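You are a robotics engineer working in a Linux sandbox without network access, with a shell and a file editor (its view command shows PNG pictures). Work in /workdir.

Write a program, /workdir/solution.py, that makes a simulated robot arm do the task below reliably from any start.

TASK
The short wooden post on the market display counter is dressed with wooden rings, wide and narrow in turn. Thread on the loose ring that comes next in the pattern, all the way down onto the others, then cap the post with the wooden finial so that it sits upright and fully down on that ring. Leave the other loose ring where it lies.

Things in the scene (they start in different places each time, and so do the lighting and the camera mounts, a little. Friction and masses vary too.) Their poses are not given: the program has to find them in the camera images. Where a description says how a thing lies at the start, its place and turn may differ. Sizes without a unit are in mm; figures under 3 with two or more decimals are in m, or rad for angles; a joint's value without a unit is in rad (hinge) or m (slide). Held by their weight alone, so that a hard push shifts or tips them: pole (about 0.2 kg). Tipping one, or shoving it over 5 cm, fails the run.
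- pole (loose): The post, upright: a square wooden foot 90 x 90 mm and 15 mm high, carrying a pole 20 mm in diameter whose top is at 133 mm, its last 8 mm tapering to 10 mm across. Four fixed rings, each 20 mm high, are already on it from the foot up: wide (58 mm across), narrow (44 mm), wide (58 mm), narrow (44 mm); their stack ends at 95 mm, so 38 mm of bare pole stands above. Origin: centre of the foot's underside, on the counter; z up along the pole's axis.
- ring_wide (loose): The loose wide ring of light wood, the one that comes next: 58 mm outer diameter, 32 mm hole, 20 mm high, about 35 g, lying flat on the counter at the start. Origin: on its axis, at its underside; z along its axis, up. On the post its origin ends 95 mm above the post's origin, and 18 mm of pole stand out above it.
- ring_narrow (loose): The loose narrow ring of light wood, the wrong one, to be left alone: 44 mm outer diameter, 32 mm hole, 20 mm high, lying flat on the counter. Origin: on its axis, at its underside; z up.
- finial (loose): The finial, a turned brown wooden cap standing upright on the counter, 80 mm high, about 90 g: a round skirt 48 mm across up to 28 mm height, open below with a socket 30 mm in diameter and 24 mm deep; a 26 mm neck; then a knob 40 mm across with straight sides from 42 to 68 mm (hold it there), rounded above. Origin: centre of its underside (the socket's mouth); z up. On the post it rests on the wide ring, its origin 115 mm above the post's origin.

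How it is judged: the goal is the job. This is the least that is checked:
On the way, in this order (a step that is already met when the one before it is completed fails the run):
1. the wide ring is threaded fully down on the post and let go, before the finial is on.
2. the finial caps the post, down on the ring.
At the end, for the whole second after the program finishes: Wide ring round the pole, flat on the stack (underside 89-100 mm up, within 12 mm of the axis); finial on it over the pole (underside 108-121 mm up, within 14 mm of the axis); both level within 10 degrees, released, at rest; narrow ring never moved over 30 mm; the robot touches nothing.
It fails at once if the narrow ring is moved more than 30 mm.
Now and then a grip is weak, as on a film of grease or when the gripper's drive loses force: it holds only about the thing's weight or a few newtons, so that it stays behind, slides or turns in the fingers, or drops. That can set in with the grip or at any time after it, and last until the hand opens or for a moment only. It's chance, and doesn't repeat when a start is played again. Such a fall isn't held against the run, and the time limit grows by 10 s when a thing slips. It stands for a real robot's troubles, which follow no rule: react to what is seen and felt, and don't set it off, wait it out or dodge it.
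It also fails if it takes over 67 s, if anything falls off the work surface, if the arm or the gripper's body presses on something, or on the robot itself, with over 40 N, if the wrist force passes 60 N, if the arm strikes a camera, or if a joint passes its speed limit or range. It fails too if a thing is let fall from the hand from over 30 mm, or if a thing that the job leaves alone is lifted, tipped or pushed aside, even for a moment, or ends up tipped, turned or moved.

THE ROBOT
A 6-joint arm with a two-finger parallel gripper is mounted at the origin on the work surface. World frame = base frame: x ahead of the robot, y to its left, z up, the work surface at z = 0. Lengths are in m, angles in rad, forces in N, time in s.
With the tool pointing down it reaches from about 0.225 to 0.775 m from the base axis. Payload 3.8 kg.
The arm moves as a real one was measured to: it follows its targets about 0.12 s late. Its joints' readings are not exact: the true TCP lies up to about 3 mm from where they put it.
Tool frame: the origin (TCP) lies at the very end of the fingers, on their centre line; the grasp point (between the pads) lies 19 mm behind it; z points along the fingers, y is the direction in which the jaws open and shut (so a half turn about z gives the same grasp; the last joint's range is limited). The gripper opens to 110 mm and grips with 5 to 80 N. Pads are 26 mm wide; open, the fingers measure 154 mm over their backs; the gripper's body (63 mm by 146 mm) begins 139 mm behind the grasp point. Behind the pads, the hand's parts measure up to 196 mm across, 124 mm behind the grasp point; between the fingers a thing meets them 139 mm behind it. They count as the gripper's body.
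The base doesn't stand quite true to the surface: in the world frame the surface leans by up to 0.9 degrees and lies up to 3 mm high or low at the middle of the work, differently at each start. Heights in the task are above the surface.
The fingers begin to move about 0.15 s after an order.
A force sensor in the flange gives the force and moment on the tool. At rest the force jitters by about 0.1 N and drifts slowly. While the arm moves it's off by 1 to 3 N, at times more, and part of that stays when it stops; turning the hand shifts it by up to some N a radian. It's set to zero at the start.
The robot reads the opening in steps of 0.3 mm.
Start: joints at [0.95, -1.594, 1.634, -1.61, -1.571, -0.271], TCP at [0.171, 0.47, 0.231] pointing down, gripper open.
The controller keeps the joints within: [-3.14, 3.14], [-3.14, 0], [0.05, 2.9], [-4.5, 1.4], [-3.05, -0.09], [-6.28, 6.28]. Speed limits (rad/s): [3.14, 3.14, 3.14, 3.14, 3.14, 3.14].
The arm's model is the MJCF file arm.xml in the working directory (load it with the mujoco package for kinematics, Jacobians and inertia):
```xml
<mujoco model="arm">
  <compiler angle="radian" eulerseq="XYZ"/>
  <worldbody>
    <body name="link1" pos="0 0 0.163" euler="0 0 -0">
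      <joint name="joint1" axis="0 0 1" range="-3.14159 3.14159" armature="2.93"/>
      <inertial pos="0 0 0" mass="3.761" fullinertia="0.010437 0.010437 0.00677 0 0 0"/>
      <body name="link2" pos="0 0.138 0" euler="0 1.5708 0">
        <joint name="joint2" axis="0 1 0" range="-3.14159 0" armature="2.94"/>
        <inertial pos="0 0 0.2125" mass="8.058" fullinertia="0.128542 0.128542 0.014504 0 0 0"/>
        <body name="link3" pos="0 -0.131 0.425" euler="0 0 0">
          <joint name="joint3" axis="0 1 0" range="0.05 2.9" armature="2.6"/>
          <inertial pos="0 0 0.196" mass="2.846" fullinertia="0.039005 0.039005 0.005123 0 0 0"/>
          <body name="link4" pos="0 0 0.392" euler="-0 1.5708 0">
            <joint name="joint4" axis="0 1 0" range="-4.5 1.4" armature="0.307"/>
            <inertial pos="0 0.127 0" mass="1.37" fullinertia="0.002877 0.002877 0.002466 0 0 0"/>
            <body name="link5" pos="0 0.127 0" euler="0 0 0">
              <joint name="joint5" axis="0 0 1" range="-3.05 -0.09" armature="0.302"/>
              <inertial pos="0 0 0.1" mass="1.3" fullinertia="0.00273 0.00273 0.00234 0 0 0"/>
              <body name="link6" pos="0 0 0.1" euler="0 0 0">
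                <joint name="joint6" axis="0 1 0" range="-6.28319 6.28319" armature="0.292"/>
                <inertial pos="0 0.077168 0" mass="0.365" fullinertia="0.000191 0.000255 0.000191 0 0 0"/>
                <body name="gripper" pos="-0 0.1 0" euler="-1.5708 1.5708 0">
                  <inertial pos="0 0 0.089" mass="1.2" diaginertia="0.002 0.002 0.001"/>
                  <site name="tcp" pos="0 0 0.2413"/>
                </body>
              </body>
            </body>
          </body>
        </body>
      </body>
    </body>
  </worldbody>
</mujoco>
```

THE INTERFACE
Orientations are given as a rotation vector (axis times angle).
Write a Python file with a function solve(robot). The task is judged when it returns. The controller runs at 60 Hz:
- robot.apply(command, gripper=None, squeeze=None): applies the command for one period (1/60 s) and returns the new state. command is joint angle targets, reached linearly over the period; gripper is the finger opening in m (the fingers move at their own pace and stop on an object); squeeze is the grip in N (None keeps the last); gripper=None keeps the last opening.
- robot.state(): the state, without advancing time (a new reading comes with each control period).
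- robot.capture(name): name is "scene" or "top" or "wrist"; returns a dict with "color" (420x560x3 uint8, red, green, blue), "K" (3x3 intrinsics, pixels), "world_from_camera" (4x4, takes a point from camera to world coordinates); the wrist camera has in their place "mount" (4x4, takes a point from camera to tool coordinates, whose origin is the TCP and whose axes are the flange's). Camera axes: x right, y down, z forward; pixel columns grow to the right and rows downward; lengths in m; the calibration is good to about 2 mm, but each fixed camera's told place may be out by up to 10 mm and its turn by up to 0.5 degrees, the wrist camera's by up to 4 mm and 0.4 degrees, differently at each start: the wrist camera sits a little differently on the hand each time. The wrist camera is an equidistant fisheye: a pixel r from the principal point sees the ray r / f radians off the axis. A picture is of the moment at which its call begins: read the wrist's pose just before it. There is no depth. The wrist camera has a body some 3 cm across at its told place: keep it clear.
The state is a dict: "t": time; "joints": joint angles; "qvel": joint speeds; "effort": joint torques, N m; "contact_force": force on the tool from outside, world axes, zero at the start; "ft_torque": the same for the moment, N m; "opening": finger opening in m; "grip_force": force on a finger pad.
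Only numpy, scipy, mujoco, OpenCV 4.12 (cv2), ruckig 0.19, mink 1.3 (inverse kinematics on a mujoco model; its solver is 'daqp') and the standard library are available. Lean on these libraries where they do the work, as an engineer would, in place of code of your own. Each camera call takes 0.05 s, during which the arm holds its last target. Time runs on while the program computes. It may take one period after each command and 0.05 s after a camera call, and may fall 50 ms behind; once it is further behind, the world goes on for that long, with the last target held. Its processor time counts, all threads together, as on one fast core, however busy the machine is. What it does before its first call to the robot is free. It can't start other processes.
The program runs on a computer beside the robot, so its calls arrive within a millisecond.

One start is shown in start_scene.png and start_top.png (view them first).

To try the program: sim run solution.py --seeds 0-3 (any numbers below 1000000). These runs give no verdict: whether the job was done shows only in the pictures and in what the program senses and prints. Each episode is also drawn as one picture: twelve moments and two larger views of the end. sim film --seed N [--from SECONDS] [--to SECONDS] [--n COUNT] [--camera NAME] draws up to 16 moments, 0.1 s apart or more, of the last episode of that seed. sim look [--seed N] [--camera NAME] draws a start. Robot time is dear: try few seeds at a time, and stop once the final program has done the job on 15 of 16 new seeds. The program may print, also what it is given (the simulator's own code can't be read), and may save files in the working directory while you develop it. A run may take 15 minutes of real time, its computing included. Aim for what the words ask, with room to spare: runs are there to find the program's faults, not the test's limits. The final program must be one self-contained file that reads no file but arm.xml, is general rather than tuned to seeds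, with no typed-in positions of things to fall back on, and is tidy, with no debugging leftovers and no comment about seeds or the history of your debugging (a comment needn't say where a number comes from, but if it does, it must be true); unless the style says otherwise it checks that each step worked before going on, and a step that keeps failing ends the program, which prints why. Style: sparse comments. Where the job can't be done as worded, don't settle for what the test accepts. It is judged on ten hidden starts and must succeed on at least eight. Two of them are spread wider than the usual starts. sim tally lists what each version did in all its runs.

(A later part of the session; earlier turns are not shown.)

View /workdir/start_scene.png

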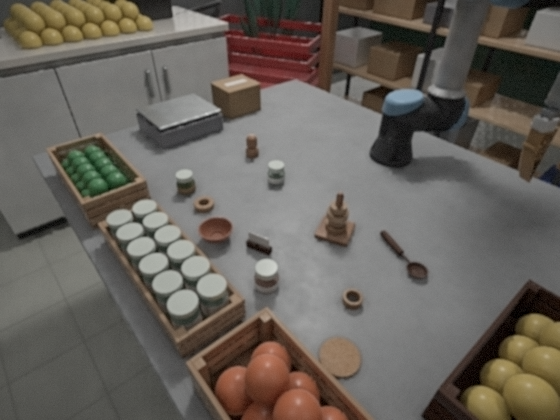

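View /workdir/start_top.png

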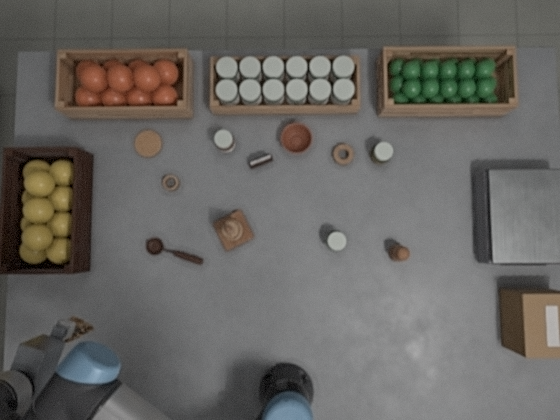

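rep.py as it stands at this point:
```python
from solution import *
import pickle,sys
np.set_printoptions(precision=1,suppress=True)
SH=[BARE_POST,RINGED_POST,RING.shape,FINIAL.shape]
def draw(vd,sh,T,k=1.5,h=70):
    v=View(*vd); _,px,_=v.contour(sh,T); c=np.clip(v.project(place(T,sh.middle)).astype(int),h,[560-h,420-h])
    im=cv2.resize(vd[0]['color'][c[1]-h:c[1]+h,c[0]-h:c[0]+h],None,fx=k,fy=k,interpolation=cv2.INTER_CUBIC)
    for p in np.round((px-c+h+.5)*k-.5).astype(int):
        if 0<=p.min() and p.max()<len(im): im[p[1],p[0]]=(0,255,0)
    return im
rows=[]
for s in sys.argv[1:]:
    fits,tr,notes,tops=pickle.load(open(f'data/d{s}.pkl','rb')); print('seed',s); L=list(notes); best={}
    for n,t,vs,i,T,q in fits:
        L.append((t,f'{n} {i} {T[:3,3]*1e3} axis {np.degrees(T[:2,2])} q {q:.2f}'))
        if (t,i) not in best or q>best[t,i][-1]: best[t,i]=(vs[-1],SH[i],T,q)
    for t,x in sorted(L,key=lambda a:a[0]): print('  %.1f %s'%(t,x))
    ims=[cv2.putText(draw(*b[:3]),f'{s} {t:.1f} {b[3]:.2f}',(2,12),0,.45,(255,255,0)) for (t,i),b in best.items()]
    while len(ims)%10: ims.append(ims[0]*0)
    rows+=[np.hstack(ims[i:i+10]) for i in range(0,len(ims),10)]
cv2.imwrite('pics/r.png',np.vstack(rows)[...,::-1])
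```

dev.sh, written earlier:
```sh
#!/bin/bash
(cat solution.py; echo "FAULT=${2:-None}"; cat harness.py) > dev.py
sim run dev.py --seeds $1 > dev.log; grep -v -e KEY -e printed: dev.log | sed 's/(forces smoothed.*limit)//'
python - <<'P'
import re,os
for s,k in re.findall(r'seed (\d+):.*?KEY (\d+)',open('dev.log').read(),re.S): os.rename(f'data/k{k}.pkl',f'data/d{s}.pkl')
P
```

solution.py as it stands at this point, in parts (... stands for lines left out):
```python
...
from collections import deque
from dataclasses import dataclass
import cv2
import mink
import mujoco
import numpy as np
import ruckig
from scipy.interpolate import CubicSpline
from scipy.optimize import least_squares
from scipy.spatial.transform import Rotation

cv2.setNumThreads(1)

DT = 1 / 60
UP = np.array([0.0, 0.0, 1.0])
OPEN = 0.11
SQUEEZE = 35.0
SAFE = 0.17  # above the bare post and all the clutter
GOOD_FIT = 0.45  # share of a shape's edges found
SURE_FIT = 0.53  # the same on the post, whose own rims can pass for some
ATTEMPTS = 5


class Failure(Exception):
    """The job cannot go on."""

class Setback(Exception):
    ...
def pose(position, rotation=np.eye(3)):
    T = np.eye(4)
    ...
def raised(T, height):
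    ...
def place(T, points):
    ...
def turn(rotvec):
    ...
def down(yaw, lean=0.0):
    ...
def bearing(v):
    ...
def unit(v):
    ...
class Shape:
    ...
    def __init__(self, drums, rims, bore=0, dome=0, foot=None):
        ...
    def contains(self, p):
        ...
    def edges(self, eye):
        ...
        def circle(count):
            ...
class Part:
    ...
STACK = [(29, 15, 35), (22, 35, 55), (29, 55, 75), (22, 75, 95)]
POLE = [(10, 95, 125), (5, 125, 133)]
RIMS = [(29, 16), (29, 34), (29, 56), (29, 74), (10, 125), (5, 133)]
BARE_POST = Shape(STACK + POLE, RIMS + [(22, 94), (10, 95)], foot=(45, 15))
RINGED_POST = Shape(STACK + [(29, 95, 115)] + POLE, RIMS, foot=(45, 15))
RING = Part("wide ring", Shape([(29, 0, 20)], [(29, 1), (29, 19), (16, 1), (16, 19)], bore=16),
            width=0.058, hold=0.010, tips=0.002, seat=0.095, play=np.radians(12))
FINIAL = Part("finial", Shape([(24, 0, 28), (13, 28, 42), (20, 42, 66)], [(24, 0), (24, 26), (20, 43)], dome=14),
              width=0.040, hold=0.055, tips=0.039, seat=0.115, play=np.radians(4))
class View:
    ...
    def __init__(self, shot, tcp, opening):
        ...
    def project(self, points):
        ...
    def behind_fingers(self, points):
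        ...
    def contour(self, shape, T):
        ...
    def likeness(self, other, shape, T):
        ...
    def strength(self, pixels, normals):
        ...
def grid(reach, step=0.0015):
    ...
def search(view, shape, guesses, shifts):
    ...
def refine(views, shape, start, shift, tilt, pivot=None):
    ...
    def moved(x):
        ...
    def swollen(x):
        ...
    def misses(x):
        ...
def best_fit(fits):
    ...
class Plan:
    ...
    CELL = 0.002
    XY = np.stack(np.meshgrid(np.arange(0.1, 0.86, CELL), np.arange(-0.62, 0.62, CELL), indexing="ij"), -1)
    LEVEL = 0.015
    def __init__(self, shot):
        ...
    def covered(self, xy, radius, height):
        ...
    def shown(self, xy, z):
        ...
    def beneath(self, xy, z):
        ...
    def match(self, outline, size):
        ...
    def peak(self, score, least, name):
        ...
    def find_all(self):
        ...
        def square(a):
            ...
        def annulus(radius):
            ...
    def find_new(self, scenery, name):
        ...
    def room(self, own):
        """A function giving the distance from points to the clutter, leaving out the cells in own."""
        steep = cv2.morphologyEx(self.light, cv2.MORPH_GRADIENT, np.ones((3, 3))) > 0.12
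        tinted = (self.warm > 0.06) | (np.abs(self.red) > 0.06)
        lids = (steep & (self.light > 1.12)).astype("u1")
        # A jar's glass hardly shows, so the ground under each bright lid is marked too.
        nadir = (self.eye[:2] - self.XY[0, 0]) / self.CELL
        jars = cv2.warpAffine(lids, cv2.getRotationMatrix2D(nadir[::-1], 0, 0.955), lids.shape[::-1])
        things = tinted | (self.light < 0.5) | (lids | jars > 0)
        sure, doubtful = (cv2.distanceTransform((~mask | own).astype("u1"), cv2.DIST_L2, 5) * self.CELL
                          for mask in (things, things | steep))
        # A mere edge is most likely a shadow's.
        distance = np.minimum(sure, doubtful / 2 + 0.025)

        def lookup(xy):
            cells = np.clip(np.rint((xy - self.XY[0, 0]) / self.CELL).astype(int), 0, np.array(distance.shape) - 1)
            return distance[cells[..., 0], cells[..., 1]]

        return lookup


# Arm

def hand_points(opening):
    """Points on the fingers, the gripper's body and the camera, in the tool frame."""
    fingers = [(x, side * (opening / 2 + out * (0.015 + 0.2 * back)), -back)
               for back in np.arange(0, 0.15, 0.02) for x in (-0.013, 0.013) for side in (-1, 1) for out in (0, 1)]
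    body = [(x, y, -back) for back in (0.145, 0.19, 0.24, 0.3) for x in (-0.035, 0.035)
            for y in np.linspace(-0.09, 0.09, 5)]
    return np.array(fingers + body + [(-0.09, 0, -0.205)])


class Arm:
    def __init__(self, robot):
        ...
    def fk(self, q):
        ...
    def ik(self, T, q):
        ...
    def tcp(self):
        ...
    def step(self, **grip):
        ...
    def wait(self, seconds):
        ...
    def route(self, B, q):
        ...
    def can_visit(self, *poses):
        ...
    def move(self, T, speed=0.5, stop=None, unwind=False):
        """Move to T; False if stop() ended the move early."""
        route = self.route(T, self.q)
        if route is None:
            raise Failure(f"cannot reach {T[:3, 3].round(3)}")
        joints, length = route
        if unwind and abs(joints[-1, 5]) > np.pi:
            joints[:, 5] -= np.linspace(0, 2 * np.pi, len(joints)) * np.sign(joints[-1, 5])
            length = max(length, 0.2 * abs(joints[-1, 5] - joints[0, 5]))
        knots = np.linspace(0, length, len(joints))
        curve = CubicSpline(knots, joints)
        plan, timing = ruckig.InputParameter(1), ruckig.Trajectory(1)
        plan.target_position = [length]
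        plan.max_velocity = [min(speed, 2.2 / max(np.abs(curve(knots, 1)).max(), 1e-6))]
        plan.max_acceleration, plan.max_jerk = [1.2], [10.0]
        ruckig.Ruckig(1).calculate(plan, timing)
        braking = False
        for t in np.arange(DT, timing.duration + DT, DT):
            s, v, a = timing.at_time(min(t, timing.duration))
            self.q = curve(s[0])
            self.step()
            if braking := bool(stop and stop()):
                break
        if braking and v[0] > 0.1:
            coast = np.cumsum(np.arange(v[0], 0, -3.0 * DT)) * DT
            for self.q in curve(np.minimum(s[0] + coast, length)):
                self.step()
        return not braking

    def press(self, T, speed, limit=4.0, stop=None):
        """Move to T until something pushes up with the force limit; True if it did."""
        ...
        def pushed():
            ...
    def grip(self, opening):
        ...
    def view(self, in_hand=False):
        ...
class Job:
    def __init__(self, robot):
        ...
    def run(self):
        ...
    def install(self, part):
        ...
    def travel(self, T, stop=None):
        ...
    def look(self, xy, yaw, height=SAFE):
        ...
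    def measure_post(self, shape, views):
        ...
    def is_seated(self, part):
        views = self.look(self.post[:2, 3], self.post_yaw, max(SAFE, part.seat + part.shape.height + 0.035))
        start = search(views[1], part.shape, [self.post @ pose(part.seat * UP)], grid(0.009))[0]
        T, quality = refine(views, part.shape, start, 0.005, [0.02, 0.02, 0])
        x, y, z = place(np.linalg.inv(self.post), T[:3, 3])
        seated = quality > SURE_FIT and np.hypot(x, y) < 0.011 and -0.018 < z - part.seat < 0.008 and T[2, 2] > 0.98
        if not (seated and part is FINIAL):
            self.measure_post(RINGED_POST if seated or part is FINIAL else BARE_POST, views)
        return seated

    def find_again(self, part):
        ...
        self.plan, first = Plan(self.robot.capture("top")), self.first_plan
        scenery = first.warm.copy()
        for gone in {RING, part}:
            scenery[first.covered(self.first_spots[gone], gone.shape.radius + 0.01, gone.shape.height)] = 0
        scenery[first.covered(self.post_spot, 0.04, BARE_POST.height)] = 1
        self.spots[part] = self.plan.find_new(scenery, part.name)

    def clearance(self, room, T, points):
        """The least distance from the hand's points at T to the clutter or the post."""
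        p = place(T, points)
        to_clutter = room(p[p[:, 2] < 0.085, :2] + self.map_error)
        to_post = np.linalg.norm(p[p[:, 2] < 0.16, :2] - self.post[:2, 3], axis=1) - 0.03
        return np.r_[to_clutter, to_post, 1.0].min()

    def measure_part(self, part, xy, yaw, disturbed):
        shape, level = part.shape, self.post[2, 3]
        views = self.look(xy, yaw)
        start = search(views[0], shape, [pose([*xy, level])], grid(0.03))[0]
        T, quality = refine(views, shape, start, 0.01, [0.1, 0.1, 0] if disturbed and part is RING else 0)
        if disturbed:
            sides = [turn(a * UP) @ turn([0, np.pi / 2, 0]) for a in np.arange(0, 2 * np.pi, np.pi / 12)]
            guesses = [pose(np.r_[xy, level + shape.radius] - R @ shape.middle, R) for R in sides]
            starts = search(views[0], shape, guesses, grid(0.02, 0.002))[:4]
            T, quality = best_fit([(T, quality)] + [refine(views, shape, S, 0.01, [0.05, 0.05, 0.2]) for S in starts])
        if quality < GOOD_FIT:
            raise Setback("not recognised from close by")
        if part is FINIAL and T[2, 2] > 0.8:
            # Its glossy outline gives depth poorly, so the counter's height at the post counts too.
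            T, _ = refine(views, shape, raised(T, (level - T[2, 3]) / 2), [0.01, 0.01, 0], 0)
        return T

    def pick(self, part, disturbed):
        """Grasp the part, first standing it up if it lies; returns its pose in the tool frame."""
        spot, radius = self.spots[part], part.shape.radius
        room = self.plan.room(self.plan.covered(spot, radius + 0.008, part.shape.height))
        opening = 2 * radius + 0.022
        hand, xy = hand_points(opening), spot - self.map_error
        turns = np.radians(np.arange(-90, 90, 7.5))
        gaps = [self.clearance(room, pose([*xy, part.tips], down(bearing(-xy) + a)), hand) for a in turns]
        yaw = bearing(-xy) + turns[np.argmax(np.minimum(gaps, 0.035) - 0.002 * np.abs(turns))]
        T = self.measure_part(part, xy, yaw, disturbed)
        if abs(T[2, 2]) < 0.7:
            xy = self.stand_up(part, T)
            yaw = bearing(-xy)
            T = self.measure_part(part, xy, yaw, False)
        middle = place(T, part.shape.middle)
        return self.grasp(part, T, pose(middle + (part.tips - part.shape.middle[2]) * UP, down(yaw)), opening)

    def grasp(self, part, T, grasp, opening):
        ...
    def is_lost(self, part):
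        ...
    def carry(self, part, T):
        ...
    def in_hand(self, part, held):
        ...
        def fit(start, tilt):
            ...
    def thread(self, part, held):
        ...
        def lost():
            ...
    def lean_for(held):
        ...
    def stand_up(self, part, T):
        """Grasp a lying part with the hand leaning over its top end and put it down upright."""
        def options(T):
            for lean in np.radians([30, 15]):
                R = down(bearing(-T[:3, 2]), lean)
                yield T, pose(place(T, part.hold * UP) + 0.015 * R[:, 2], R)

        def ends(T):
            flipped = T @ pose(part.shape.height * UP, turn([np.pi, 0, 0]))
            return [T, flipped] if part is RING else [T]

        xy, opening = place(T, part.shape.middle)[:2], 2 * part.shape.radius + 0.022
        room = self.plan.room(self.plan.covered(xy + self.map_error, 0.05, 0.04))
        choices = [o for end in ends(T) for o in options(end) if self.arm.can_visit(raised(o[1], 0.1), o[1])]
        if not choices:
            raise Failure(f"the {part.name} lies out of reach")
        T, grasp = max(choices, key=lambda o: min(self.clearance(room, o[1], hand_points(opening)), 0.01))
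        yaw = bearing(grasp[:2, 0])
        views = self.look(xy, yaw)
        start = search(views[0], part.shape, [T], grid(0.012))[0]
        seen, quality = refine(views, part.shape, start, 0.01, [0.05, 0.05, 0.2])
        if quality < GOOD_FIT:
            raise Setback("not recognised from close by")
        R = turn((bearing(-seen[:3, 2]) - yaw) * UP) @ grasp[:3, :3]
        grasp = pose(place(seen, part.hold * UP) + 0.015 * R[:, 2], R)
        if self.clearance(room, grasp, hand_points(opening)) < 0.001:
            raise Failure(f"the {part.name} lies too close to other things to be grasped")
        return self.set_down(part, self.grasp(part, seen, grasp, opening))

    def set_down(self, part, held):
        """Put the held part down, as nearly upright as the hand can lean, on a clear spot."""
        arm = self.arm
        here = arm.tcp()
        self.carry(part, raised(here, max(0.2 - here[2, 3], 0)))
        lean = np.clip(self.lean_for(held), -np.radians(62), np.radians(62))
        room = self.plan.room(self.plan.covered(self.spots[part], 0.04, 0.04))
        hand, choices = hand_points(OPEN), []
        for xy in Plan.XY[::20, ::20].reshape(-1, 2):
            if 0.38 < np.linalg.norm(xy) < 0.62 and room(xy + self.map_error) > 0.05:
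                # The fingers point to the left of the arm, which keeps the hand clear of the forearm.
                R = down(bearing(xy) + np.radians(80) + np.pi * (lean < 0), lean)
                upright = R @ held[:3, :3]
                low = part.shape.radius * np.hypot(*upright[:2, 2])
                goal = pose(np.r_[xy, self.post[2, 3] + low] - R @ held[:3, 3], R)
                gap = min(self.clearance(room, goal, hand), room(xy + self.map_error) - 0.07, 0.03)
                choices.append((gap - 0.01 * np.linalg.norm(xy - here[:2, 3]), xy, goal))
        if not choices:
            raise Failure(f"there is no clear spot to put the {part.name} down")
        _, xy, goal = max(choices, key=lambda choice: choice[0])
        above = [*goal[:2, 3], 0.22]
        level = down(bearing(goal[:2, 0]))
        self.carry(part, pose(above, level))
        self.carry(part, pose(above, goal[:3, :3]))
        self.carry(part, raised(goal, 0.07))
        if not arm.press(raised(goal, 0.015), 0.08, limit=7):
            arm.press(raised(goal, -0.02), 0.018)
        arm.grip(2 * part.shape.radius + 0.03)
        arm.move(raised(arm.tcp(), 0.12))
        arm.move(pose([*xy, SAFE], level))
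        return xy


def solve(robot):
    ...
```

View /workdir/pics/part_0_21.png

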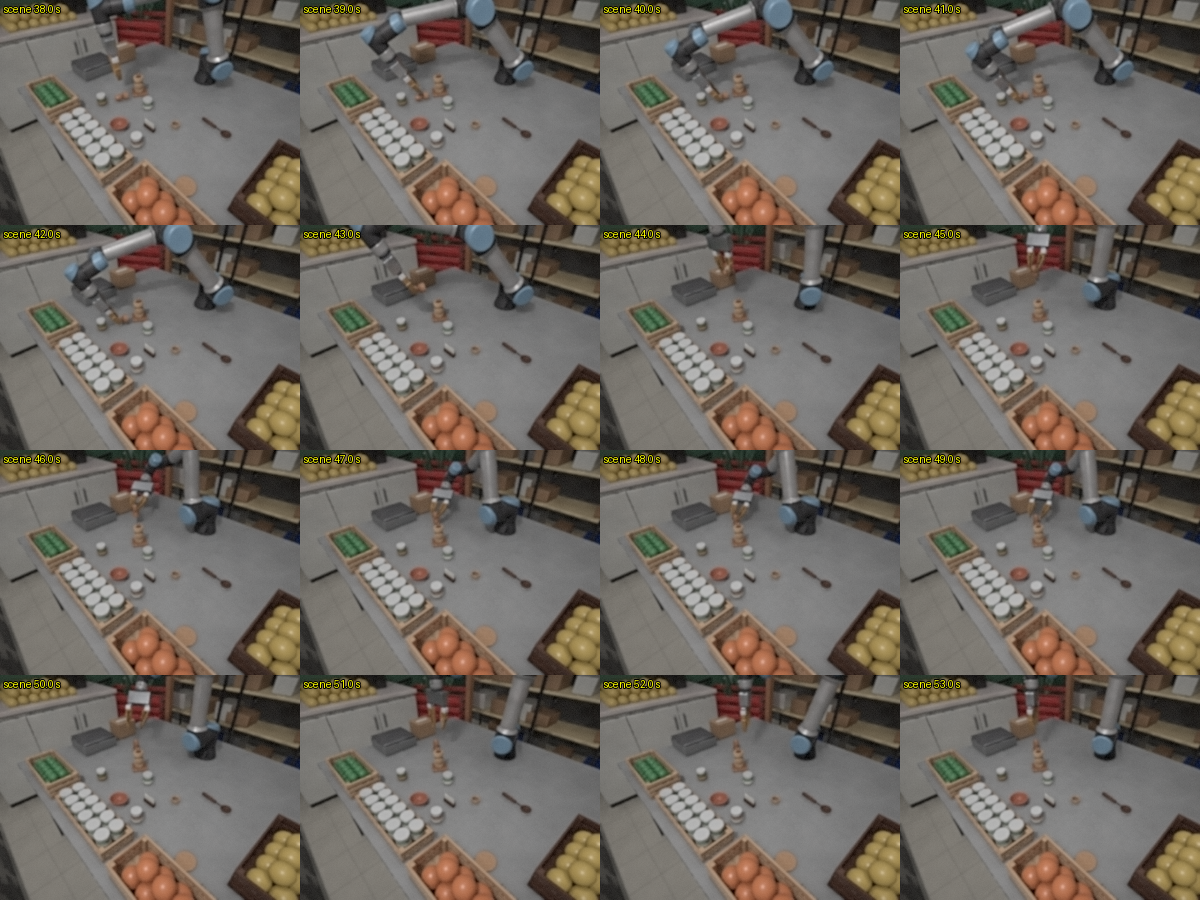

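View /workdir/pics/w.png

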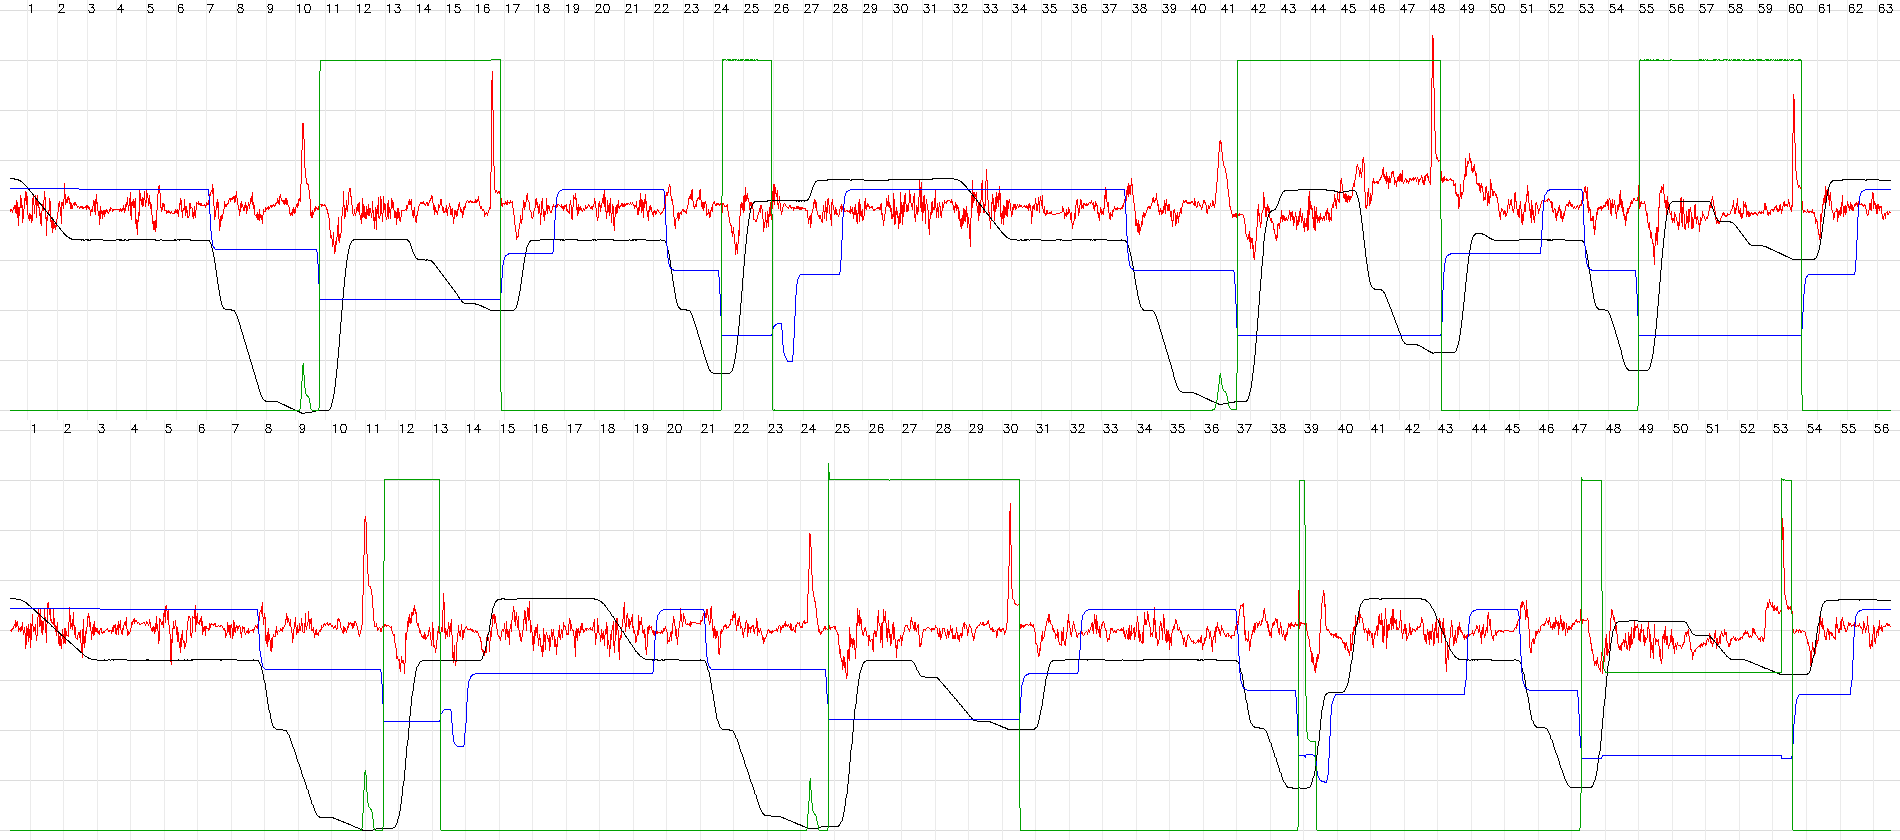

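```bash
cd /workdir; python - <<'E'
s=open('solution.py').read()
def rep(a,b):
    global s
    assert s.count(a)>=1,a
    s=s.replace(a,b)
a=s.index("    fingers = [(x, side"); b=s.index("    body = [")
s=s[:a]+'''    backs = np.arange(0, 0.145, 0.01)
    thicknesses = np.interp(backs, [0, 0.05, 0.11, 0.125], [0.013, 0.023, 0.028, 0.043])
    fingers = [(x, side * (opening / 2 + out), -back) for back, thickness in zip(backs, thicknesses)
               for x in (-0.013, 0.013) for side in (-1, 1) for out in (0, thickness)]
'''+s[b:]
rep("for back in (0.145, 0.19, 0.24, 0.3) for x in (-0.035, 0.035)\n            for y in np.linspace(-0.09, 0.09, 5)]","for back in np.arange(0.155, 0.31, 0.03) for x in (-0.033, 0.033)\n            for y in np.linspace(-0.075, 0.075, 7)]")
a=s.index("    def clearance"); b=s.index("    def measure_part")
s=s[:a]+'''    def room(self, xy, radius, height):
        """The distance to the clutter as a function of place, leaving out the post and the part at xy."""
        plan, error = self.plan, self.map_error
        on_foot = np.abs((plan.XY - error - self.post[:2, 3]) @ self.post[:2, :2]).max(-1) < 0.053
        post = on_foot | plan.covered(self.post[:2, 3] + error, 0.036, BARE_POST.height)
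        lookup = plan.room(post | plan.covered(xy + error, radius, height))
        return lambda places: lookup(places + error)

    def clearance(self, room, T, points):
        """The least distance from the hand's points at T to the clutter or the post."""
        p = place(T, points)
        local = place(np.linalg.inv(self.post), p)
        r, z = np.linalg.norm(local[:, :2], axis=1), local[:, 2]
        foot = np.maximum(np.abs(local[:, :2]).max(1) - 0.045, z - 0.015)
        stack, pole = np.maximum(r - 0.032, z - 0.115), np.maximum(r - 0.01, z - 0.133)
        return np.r_[room(p[z < CLUTTER, :2]), foot, stack, pole].min()

'''+s[b:]
rep("SAFE = 0.17  # above the bare post and all the clutter\n","SAFE = 0.17  # above the bare post and all the clutter\nCLUTTER = 0.085  # the height allowed for unknown things\n")
rep('''        spot, radius = self.spots[part], part.shape.radius
        room = self.plan.room(self.plan.covered(spot, radius + 0.008, part.shape.height))
        opening = 2 * radius + 0.022
        hand, xy = hand_points(opening), spot - self.map_error
''','''        xy, radius = self.spots[part] - self.map_error, part.shape.radius
        room = self.room(xy, radius + 0.01, part.shape.height)
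        opening = 2 * radius + 0.022
        hand = hand_points(opening)
''')
rep('''2 * part.shape.radius + 0.022
        room = self.plan.room(self.plan.covered(xy + self.map_error, 0.05, 0.04))
''','''part.width + 0.02
        room = self.room(xy, part.shape.height / 2 + 0.016 if part is FINIAL else 0.04, 0.04)
''')
rep("        room = self.plan.room(self.plan.covered(self.spots[part], 0.04, 0.04))\n","        room = self.room(self.spots[part] - self.map_error, 0.05, 0.04)\n")
rep("if 0.38 < np.linalg.norm(xy) < 0.62 and room(xy + self.map_error) > 0.05:","if 0.35 < np.linalg.norm(xy) < 0.62 and abs(bearing(xy)) < 0.8 and room(xy) > 0.05:")
rep("gap = min(self.clearance(room, goal, hand), room(xy + self.map_error) - 0.07, 0.03)","around = min(room(xy), np.linalg.norm(xy - self.post[:2, 3]) - 0.065)\n                gap = min(self.clearance(room, goal, hand), around - 0.07, 0.02)")
rep("T[2, 2] > 0.98","T[2, 2] > 0.965")
a=s.index("        braking = False"); b=s.index("    def press")
s=s[:a]+'''        for t in np.arange(DT, timing.duration + DT, DT):
            (s,), (v,), _ = timing.at_time(min(t, timing.duration))
            self.q = curve(s)
            self.step()
            if stop and stop():
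                while v > 0.1:
                    v -= 3.0 * DT
                    s = min(s + v * DT, length)
                    self.q = curve(s)
                    self.step()
                return False
        return True

'''+s[b:]
rep('''        return lookup

''','''        return lookup

''')
open('solution.py','w').write(s)
E
python - <<'E'
from solution import *
import pickle
class F:
    def state(s): return {'joints':np.array([0.95,-1.594,1.634,-1.61,-1.571,-0.271])}
a=Arm(F())
for r in (.26,.3,.7,.75,.77,.79):
    print(r,[a.can_visit(pose([r*np.cos(b),r*np.sin(b),z],down(b+np.pi))) for b in (-.9,0,.9) for z in (0,.17,.24)])
E
./dev.sh 20,24 "(2,1.3,0.3)"; ./dev.sh 25,26 "(2,0.8,0.3)"; python rep.py 20 24 25 26 | grep -v best_fit
```

```text
0.26 [True, True, True, True, True, True, True, True, True]
0.3 [True, True, True, True, True, True, True, True, True]
0.7 [True, True, True, True, True, True, True, True, True]
0.75 [True, True, True, True, True, True, True, True, True]
0.77 [True, True, True, True, True, True, True, True, True]
0.79 [True, True, True, True, True, True, True, True, True]
seed 20: ran (63.78 s, 0.72 s of it while the program computed)
  peaks : {'wrist_N': 9.24, 'joint_speed': 0.68}
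    18.2 s, wide ring: on the post
    inject 24.5917
    25.3 s, finial: it slipped from the fingers
    62.4 s, finial: on the post
seed 24: ran (64.35 s, 0.82 s of it while the program computed)
  peaks : {'wrist_N': 10.83, 'joint_speed': 0.7}
    18.8 s, wide ring: on the post
    inject 25.0583
    25.8 s, finial: it slipped from the fingers
    62.9 s, finial: on the post
seed 20 drawn, picture: /workdir/pics/film_38_20.png
seed 24 drawn, picture: /workdir/pics/film_38_24.png
2 run
seed 25: ran (61.36 s, 0.76 s of it while the program computed)
  peaks : {'wrist_N': 10.08, 'joint_speed': 0.67}
    18.5 s, wide ring: on the post
    inject 23.8
    24.4 s, finial: it slipped from the fingers
    59.9 s, finial: on the post
seed 26: ran (44.39 s, 0.74 s of it while the program computed)
  peaks : {'wrist_N': 8.03, 'joint_speed': 0.3}
    19.0 s, wide ring: on the post
    inject 25.4333
    26.1 s, finial: it slipped from the fingers
    43.0 s, finial: on the post
seed 25 drawn, picture: /workdir/pics/film_40_25.png
seed 26 drawn, picture: /workdir/pics/film_40_26.png
2 run
seed 20
  3.3 measure_post 0 [588.9 162.4  -2.1] axis [0.  0.1] q 0.73
  5.9 measure_part 2 [469.9   2.1   1.9] axis [0. 0.] q 0.97
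  8.0 press False z-goal 0.2
  9.5 press True z-goal 7.0
  10.0 grasp 2 [-1.  -1.3 -1. ] axis [-0. -0.] q 0.92
  14.2 press False z-goal 0.1
  15.1 press True z-goal 17.4
  18.2 is_seated 2 [586.2 161.8  96.1] axis [7.5 1.1] q 0.80
  18.2 measure_post 1 [588.9 162.3  -0.5] axis [-0.   0.3] q 0.81
  21.1 measure_part 3 [ 455.9 -120.5   -4. ] axis [0. 0.] q 0.57
  21.1 measure_part 3 [ 456.  -120.5   -2.3] axis [0. 0.] q 0.59
  23.0 press False z-goal 0.2
  23.4 grasp 3 [-0.4 -1.6 39. ] axis [0. 0.] q 0.65
  28.1 is_seated 3 [595.4 157.2 106.7] axis [2.4 1. ] q 0.44
  28.1 measure_post 1 [588.6 162.4  -0.3] axis [-0.1  0.3] q 0.76
  33.4 measure_part 3 [563.2 -58.6  -7. ] axis [0. 0.] q 0.42
  33.4 measure_part 3 [561.  -39.5  23.1] axis [  9.4 -56.5] q 0.71
  33.4 measure_part 3 [561.  -39.5  23.2] axis [  9.4 -56.5] q 0.71
  33.4 measure_part 3 [ 563.8 -113.6   28.6] axis [ 0.9 57.2] q 0.28
  33.4 measure_part 3 [ 582.  -111.5   18. ] axis [-17.9  54.2] q 0.29
  35.7 stand_up 3 [560.9 -39.5  23.3] axis [  9.5 -56.4] q 0.71
  37.9 press False z-goal 0.2
  39.0 press True z-goal 10.7
  39.6 grasp 3 [51.5 -0.6 10.3] axis [-51.2   0. ] q 0.87
  45.7 press False z-goal 0.3
  47.2 press True z-goal 15.7
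  51.9 measure_part 3 [416.   17.3  -8.9] axis [0. 0.] q 0.58
  51.9 measure_part 3 [416.7  17.5  -4.6] axis [0. 0.] q 0.52
  53.8 press False z-goal 0.2
  54.2 grasp 3 [ 0.3 -1.7 39. ] axis [0. 0.] q 0.74
  58.0 press False z-goal 0.0
  59.2 press True z-goal 11.9
  62.4 is_seated 3 [587.5 162.3 113.8] axis [2.2 2. ] q 0.83
seed 24
  3.2 measure_post 0 [555.8 165.4  -2. ] axis [-0.2 -0.9] q 0.71
  6.1 measure_part 2 [ 482.5 -164.9   -3.4] axis [0. 0.] q 0.95
  8.2 press False z-goal 0.2
  9.5 press True z-goal 10.0
  10.0 grasp 2 [-0.5  1.8  2. ] axis [-0.  0.] q 0.88
  12.5 in_hand 2 [-0.5  1.8  3.1] axis [-0.  0.] q 0.63
  14.7 press False z-goal 0.1
  15.7 press True z-goal 16.4
  18.8 is_seated 2 [555.5 164.   94.7] axis [-0.1 -1.6] q 0.82
  18.8 measure_post 1 [556.1 165.5   0.5] axis [-0.3 -0.9] q 0.81
  21.5 measure_part 3 [ 562.5 -279.4  -13.1] axis [0. 0.] q 0.70
  21.5 measure_part 3 [ 562.3 -279.8   -6.3] axis [0. 0.] q 0.71
  23.5 press False z-goal 0.1
  23.8 grasp 3 [-0.1  1.2 39. ] axis [ 0. -0.] q 0.55
  32.6 measure_part 3 [ 520.8 -211.    -7.8] axis [0. 0.] q 0.48
  32.6 measure_part 3 [ 564.6 -177.1   14.9] axis [-45.4 -34.9] q 0.67
  32.6 measure_part 3 [ 564.6 -177.3   14.4] axis [-45.5 -34.7] q 0.66
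  32.6 measure_part 3 [ 515.5 -226.7   14.9] axis [38.9 42. ] q 0.43
  32.6 measure_part 3 [ 505.5 -211.8   13. ] axis [49.9 26.9] q 0.39
  36.2 stand_up 3 [ 563.3 -183.8   16.1] axis [-45.7 -34.4] q 0.73
  38.5 press False z-goal 0.2
  39.4 press True z-goal 14.3
  39.9 grasp 3 [51.4  1.7 12.7] axis [-51.5   0. ] q 0.71
  46.4 press False z-goal 0.2
  47.8 press True z-goal 20.1
  52.5 measure_part 3 [ 543.3 -103.9   -9.2] axis [0. 0.] q 0.70
  52.5 measure_part 3 [ 544.  -104.1   -4.3] axis [0. 0.] q 0.72
  54.4 press False z-goal 0.2
  54.7 grasp 3 [ 0.2  2.  39. ] axis [-0. -0.] q 0.73
  56.9 in_hand 3 [ 0.2  2.  38.4] axis [-0. -0.] q 0.74
  58.6 press False z-goal 0.1
  59.8 press True z-goal 13.2
  62.9 is_seated 3 [555.7 165.  115.5] axis [-0.2 -1.8] q 0.73
seed 25
  3.2 measure_post 0 [458.5 144.2  -1.8] axis [ 0.9 -0.6] q 0.77
  6.0 measure_part 2 [444.8 414.7  -1.8] axis [0. 0.] q 0.94
  8.1 press False z-goal 0.1
  9.4 press True z-goal 9.9
  9.9 grasp 2 [0.5 1.2 1.9] axis [-0.  0.] q 0.89
  12.1 in_hand 2 [0.5 1.2 2.2] axis [-0.  0.] q 0.74
  14.3 press False z-goal 0.1
  15.4 press True z-goal 14.7
  18.5 is_seated 2 [460.2 143.3  95.3] axis [ 1.7 -0.7] q 0.86
  18.5 measure_post 1 [458.3 144.3  -1.2] axis [ 0.9 -0.5] q 0.81
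  20.8 measure_part 3 [513.7 -44.2  -8.1] axis [0. 0.] q 0.75
  20.8 measure_part 3 [514.1 -44.6  -4.6] axis [0. 0.] q 0.70
  22.7 press False z-goal 0.2
  23.1 grasp 3 [ 0.5  1.3 39. ] axis [-0.  0.] q 0.70
  30.6 measure_part 3 [596.6  42.3  -7.2] axis [0. 0.] q 0.42
  30.6 measure_part 3 [555.2   4.9  19.8] axis [42.3 38.4] q 0.75
  30.6 measure_part 3 [552.4   7.5  19.6] axis [44.7 35.6] q 0.62
  30.6 measure_part 3 [603.5  62.6  20.2] axis [-32.8 -46.9] q 0.30
  30.6 measure_part 3 [605.6  60.6  35.4] axis [-37.7 -42.9] q 0.27
  32.8 stand_up 3 [555.2   5.2  21.5] axis [42.4 38.3] q 0.74
  34.9 press False z-goal 0.2
  36.2 press True z-goal 9.1
  36.8 grasp 3 [56.6  2.  -6.1] axis [-56.4  -0. ] q 0.71
  42.7 press False z-goal 0.3
  43.9 press True z-goal 21.5
  48.6 measure_part 3 [ 254.  -263.9   -3.6] axis [0. 0.] q 0.77
  48.6 measure_part 3 [ 254.3 -264.1   -2.4] axis [0. 0.] q 0.76
  50.5 press False z-goal 0.2
  50.9 grasp 3 [ 0.9  1.  39. ] axis [-0. -0.] q 0.75
  53.6 in_hand 3 [ 0.9  1.  38.5] axis [-0. -0.] q 0.61
  55.3 press False z-goal 0.1
  56.8 press True z-goal 9.0
  59.9 is_seated 3 [460.2 147.8 105.8] axis [ 1.1 -2.7] q 0.57
seed 26
  4.3 measure_post 0 [ 540.6 -365.1   -3.9] axis [ 0.1 -0.3] q 0.68
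  6.8 measure_part 2 [ 512.6 -210.6   -0.9] axis [0. 0.] q 0.96
  8.9 press False z-goal 0.2
  10.3 press True z-goal 8.2
  10.8 grasp 2 [-0.7 -0.5  0.2] axis [-0. -0.] q 0.88
  15.0 press False z-goal 0.1
  15.9 press True z-goal 17.6
  19.0 is_seated 2 [ 538.5 -365.5   94. ] axis [ 4.4 -0.2] q 0.65
  19.0 measure_post 1 [ 540.8 -364.8   -2.5] axis [ 0.  -0.4] q 0.72
  22.4 measure_part 3 [531.4 292.6 -17.2] axis [0. 0.] q 0.67
  22.4 measure_part 3 [532.7 292.9  -9.8] axis [0. 0.] q 0.59
  24.3 press False z-goal 0.2
  24.7 grasp 3 [-0.2 -0.1 39. ] axis [0. 0.] q 0.73
  31.5 measure_part 3 [532.  300.1 -10.3] axis [0. 0.] q 0.53
  31.5 measure_part 3 [571.7 339.7  12.7] axis [-40.3 -40.6] q 0.24
  31.5 measure_part 3 [590.1 316.3  22.3] axis [-54.8 -16.2] q 0.22
  31.5 measure_part 3 [584.8 328.3  32. ] axis [-49.2 -28.2] q 0.26
  31.5 measure_part 3 [590.4 286.3  24. ] axis [-55.7  13.3] q 0.22
  31.5 measure_part 3 [532.3 300.7  -6.4] axis [0. 0.] q 0.57
  33.6 press False z-goal 0.2
  33.9 grasp 3 [-0.6 -0.1 39. ] axis [-0. -0.] q 0.77
  38.7 press False z-goal 0.0
  39.9 press True z-goal 13.4
  43.0 is_seated 3 [ 537.9 -363.5  104.2] axis [ 1.9 -0.8] q 0.71
```

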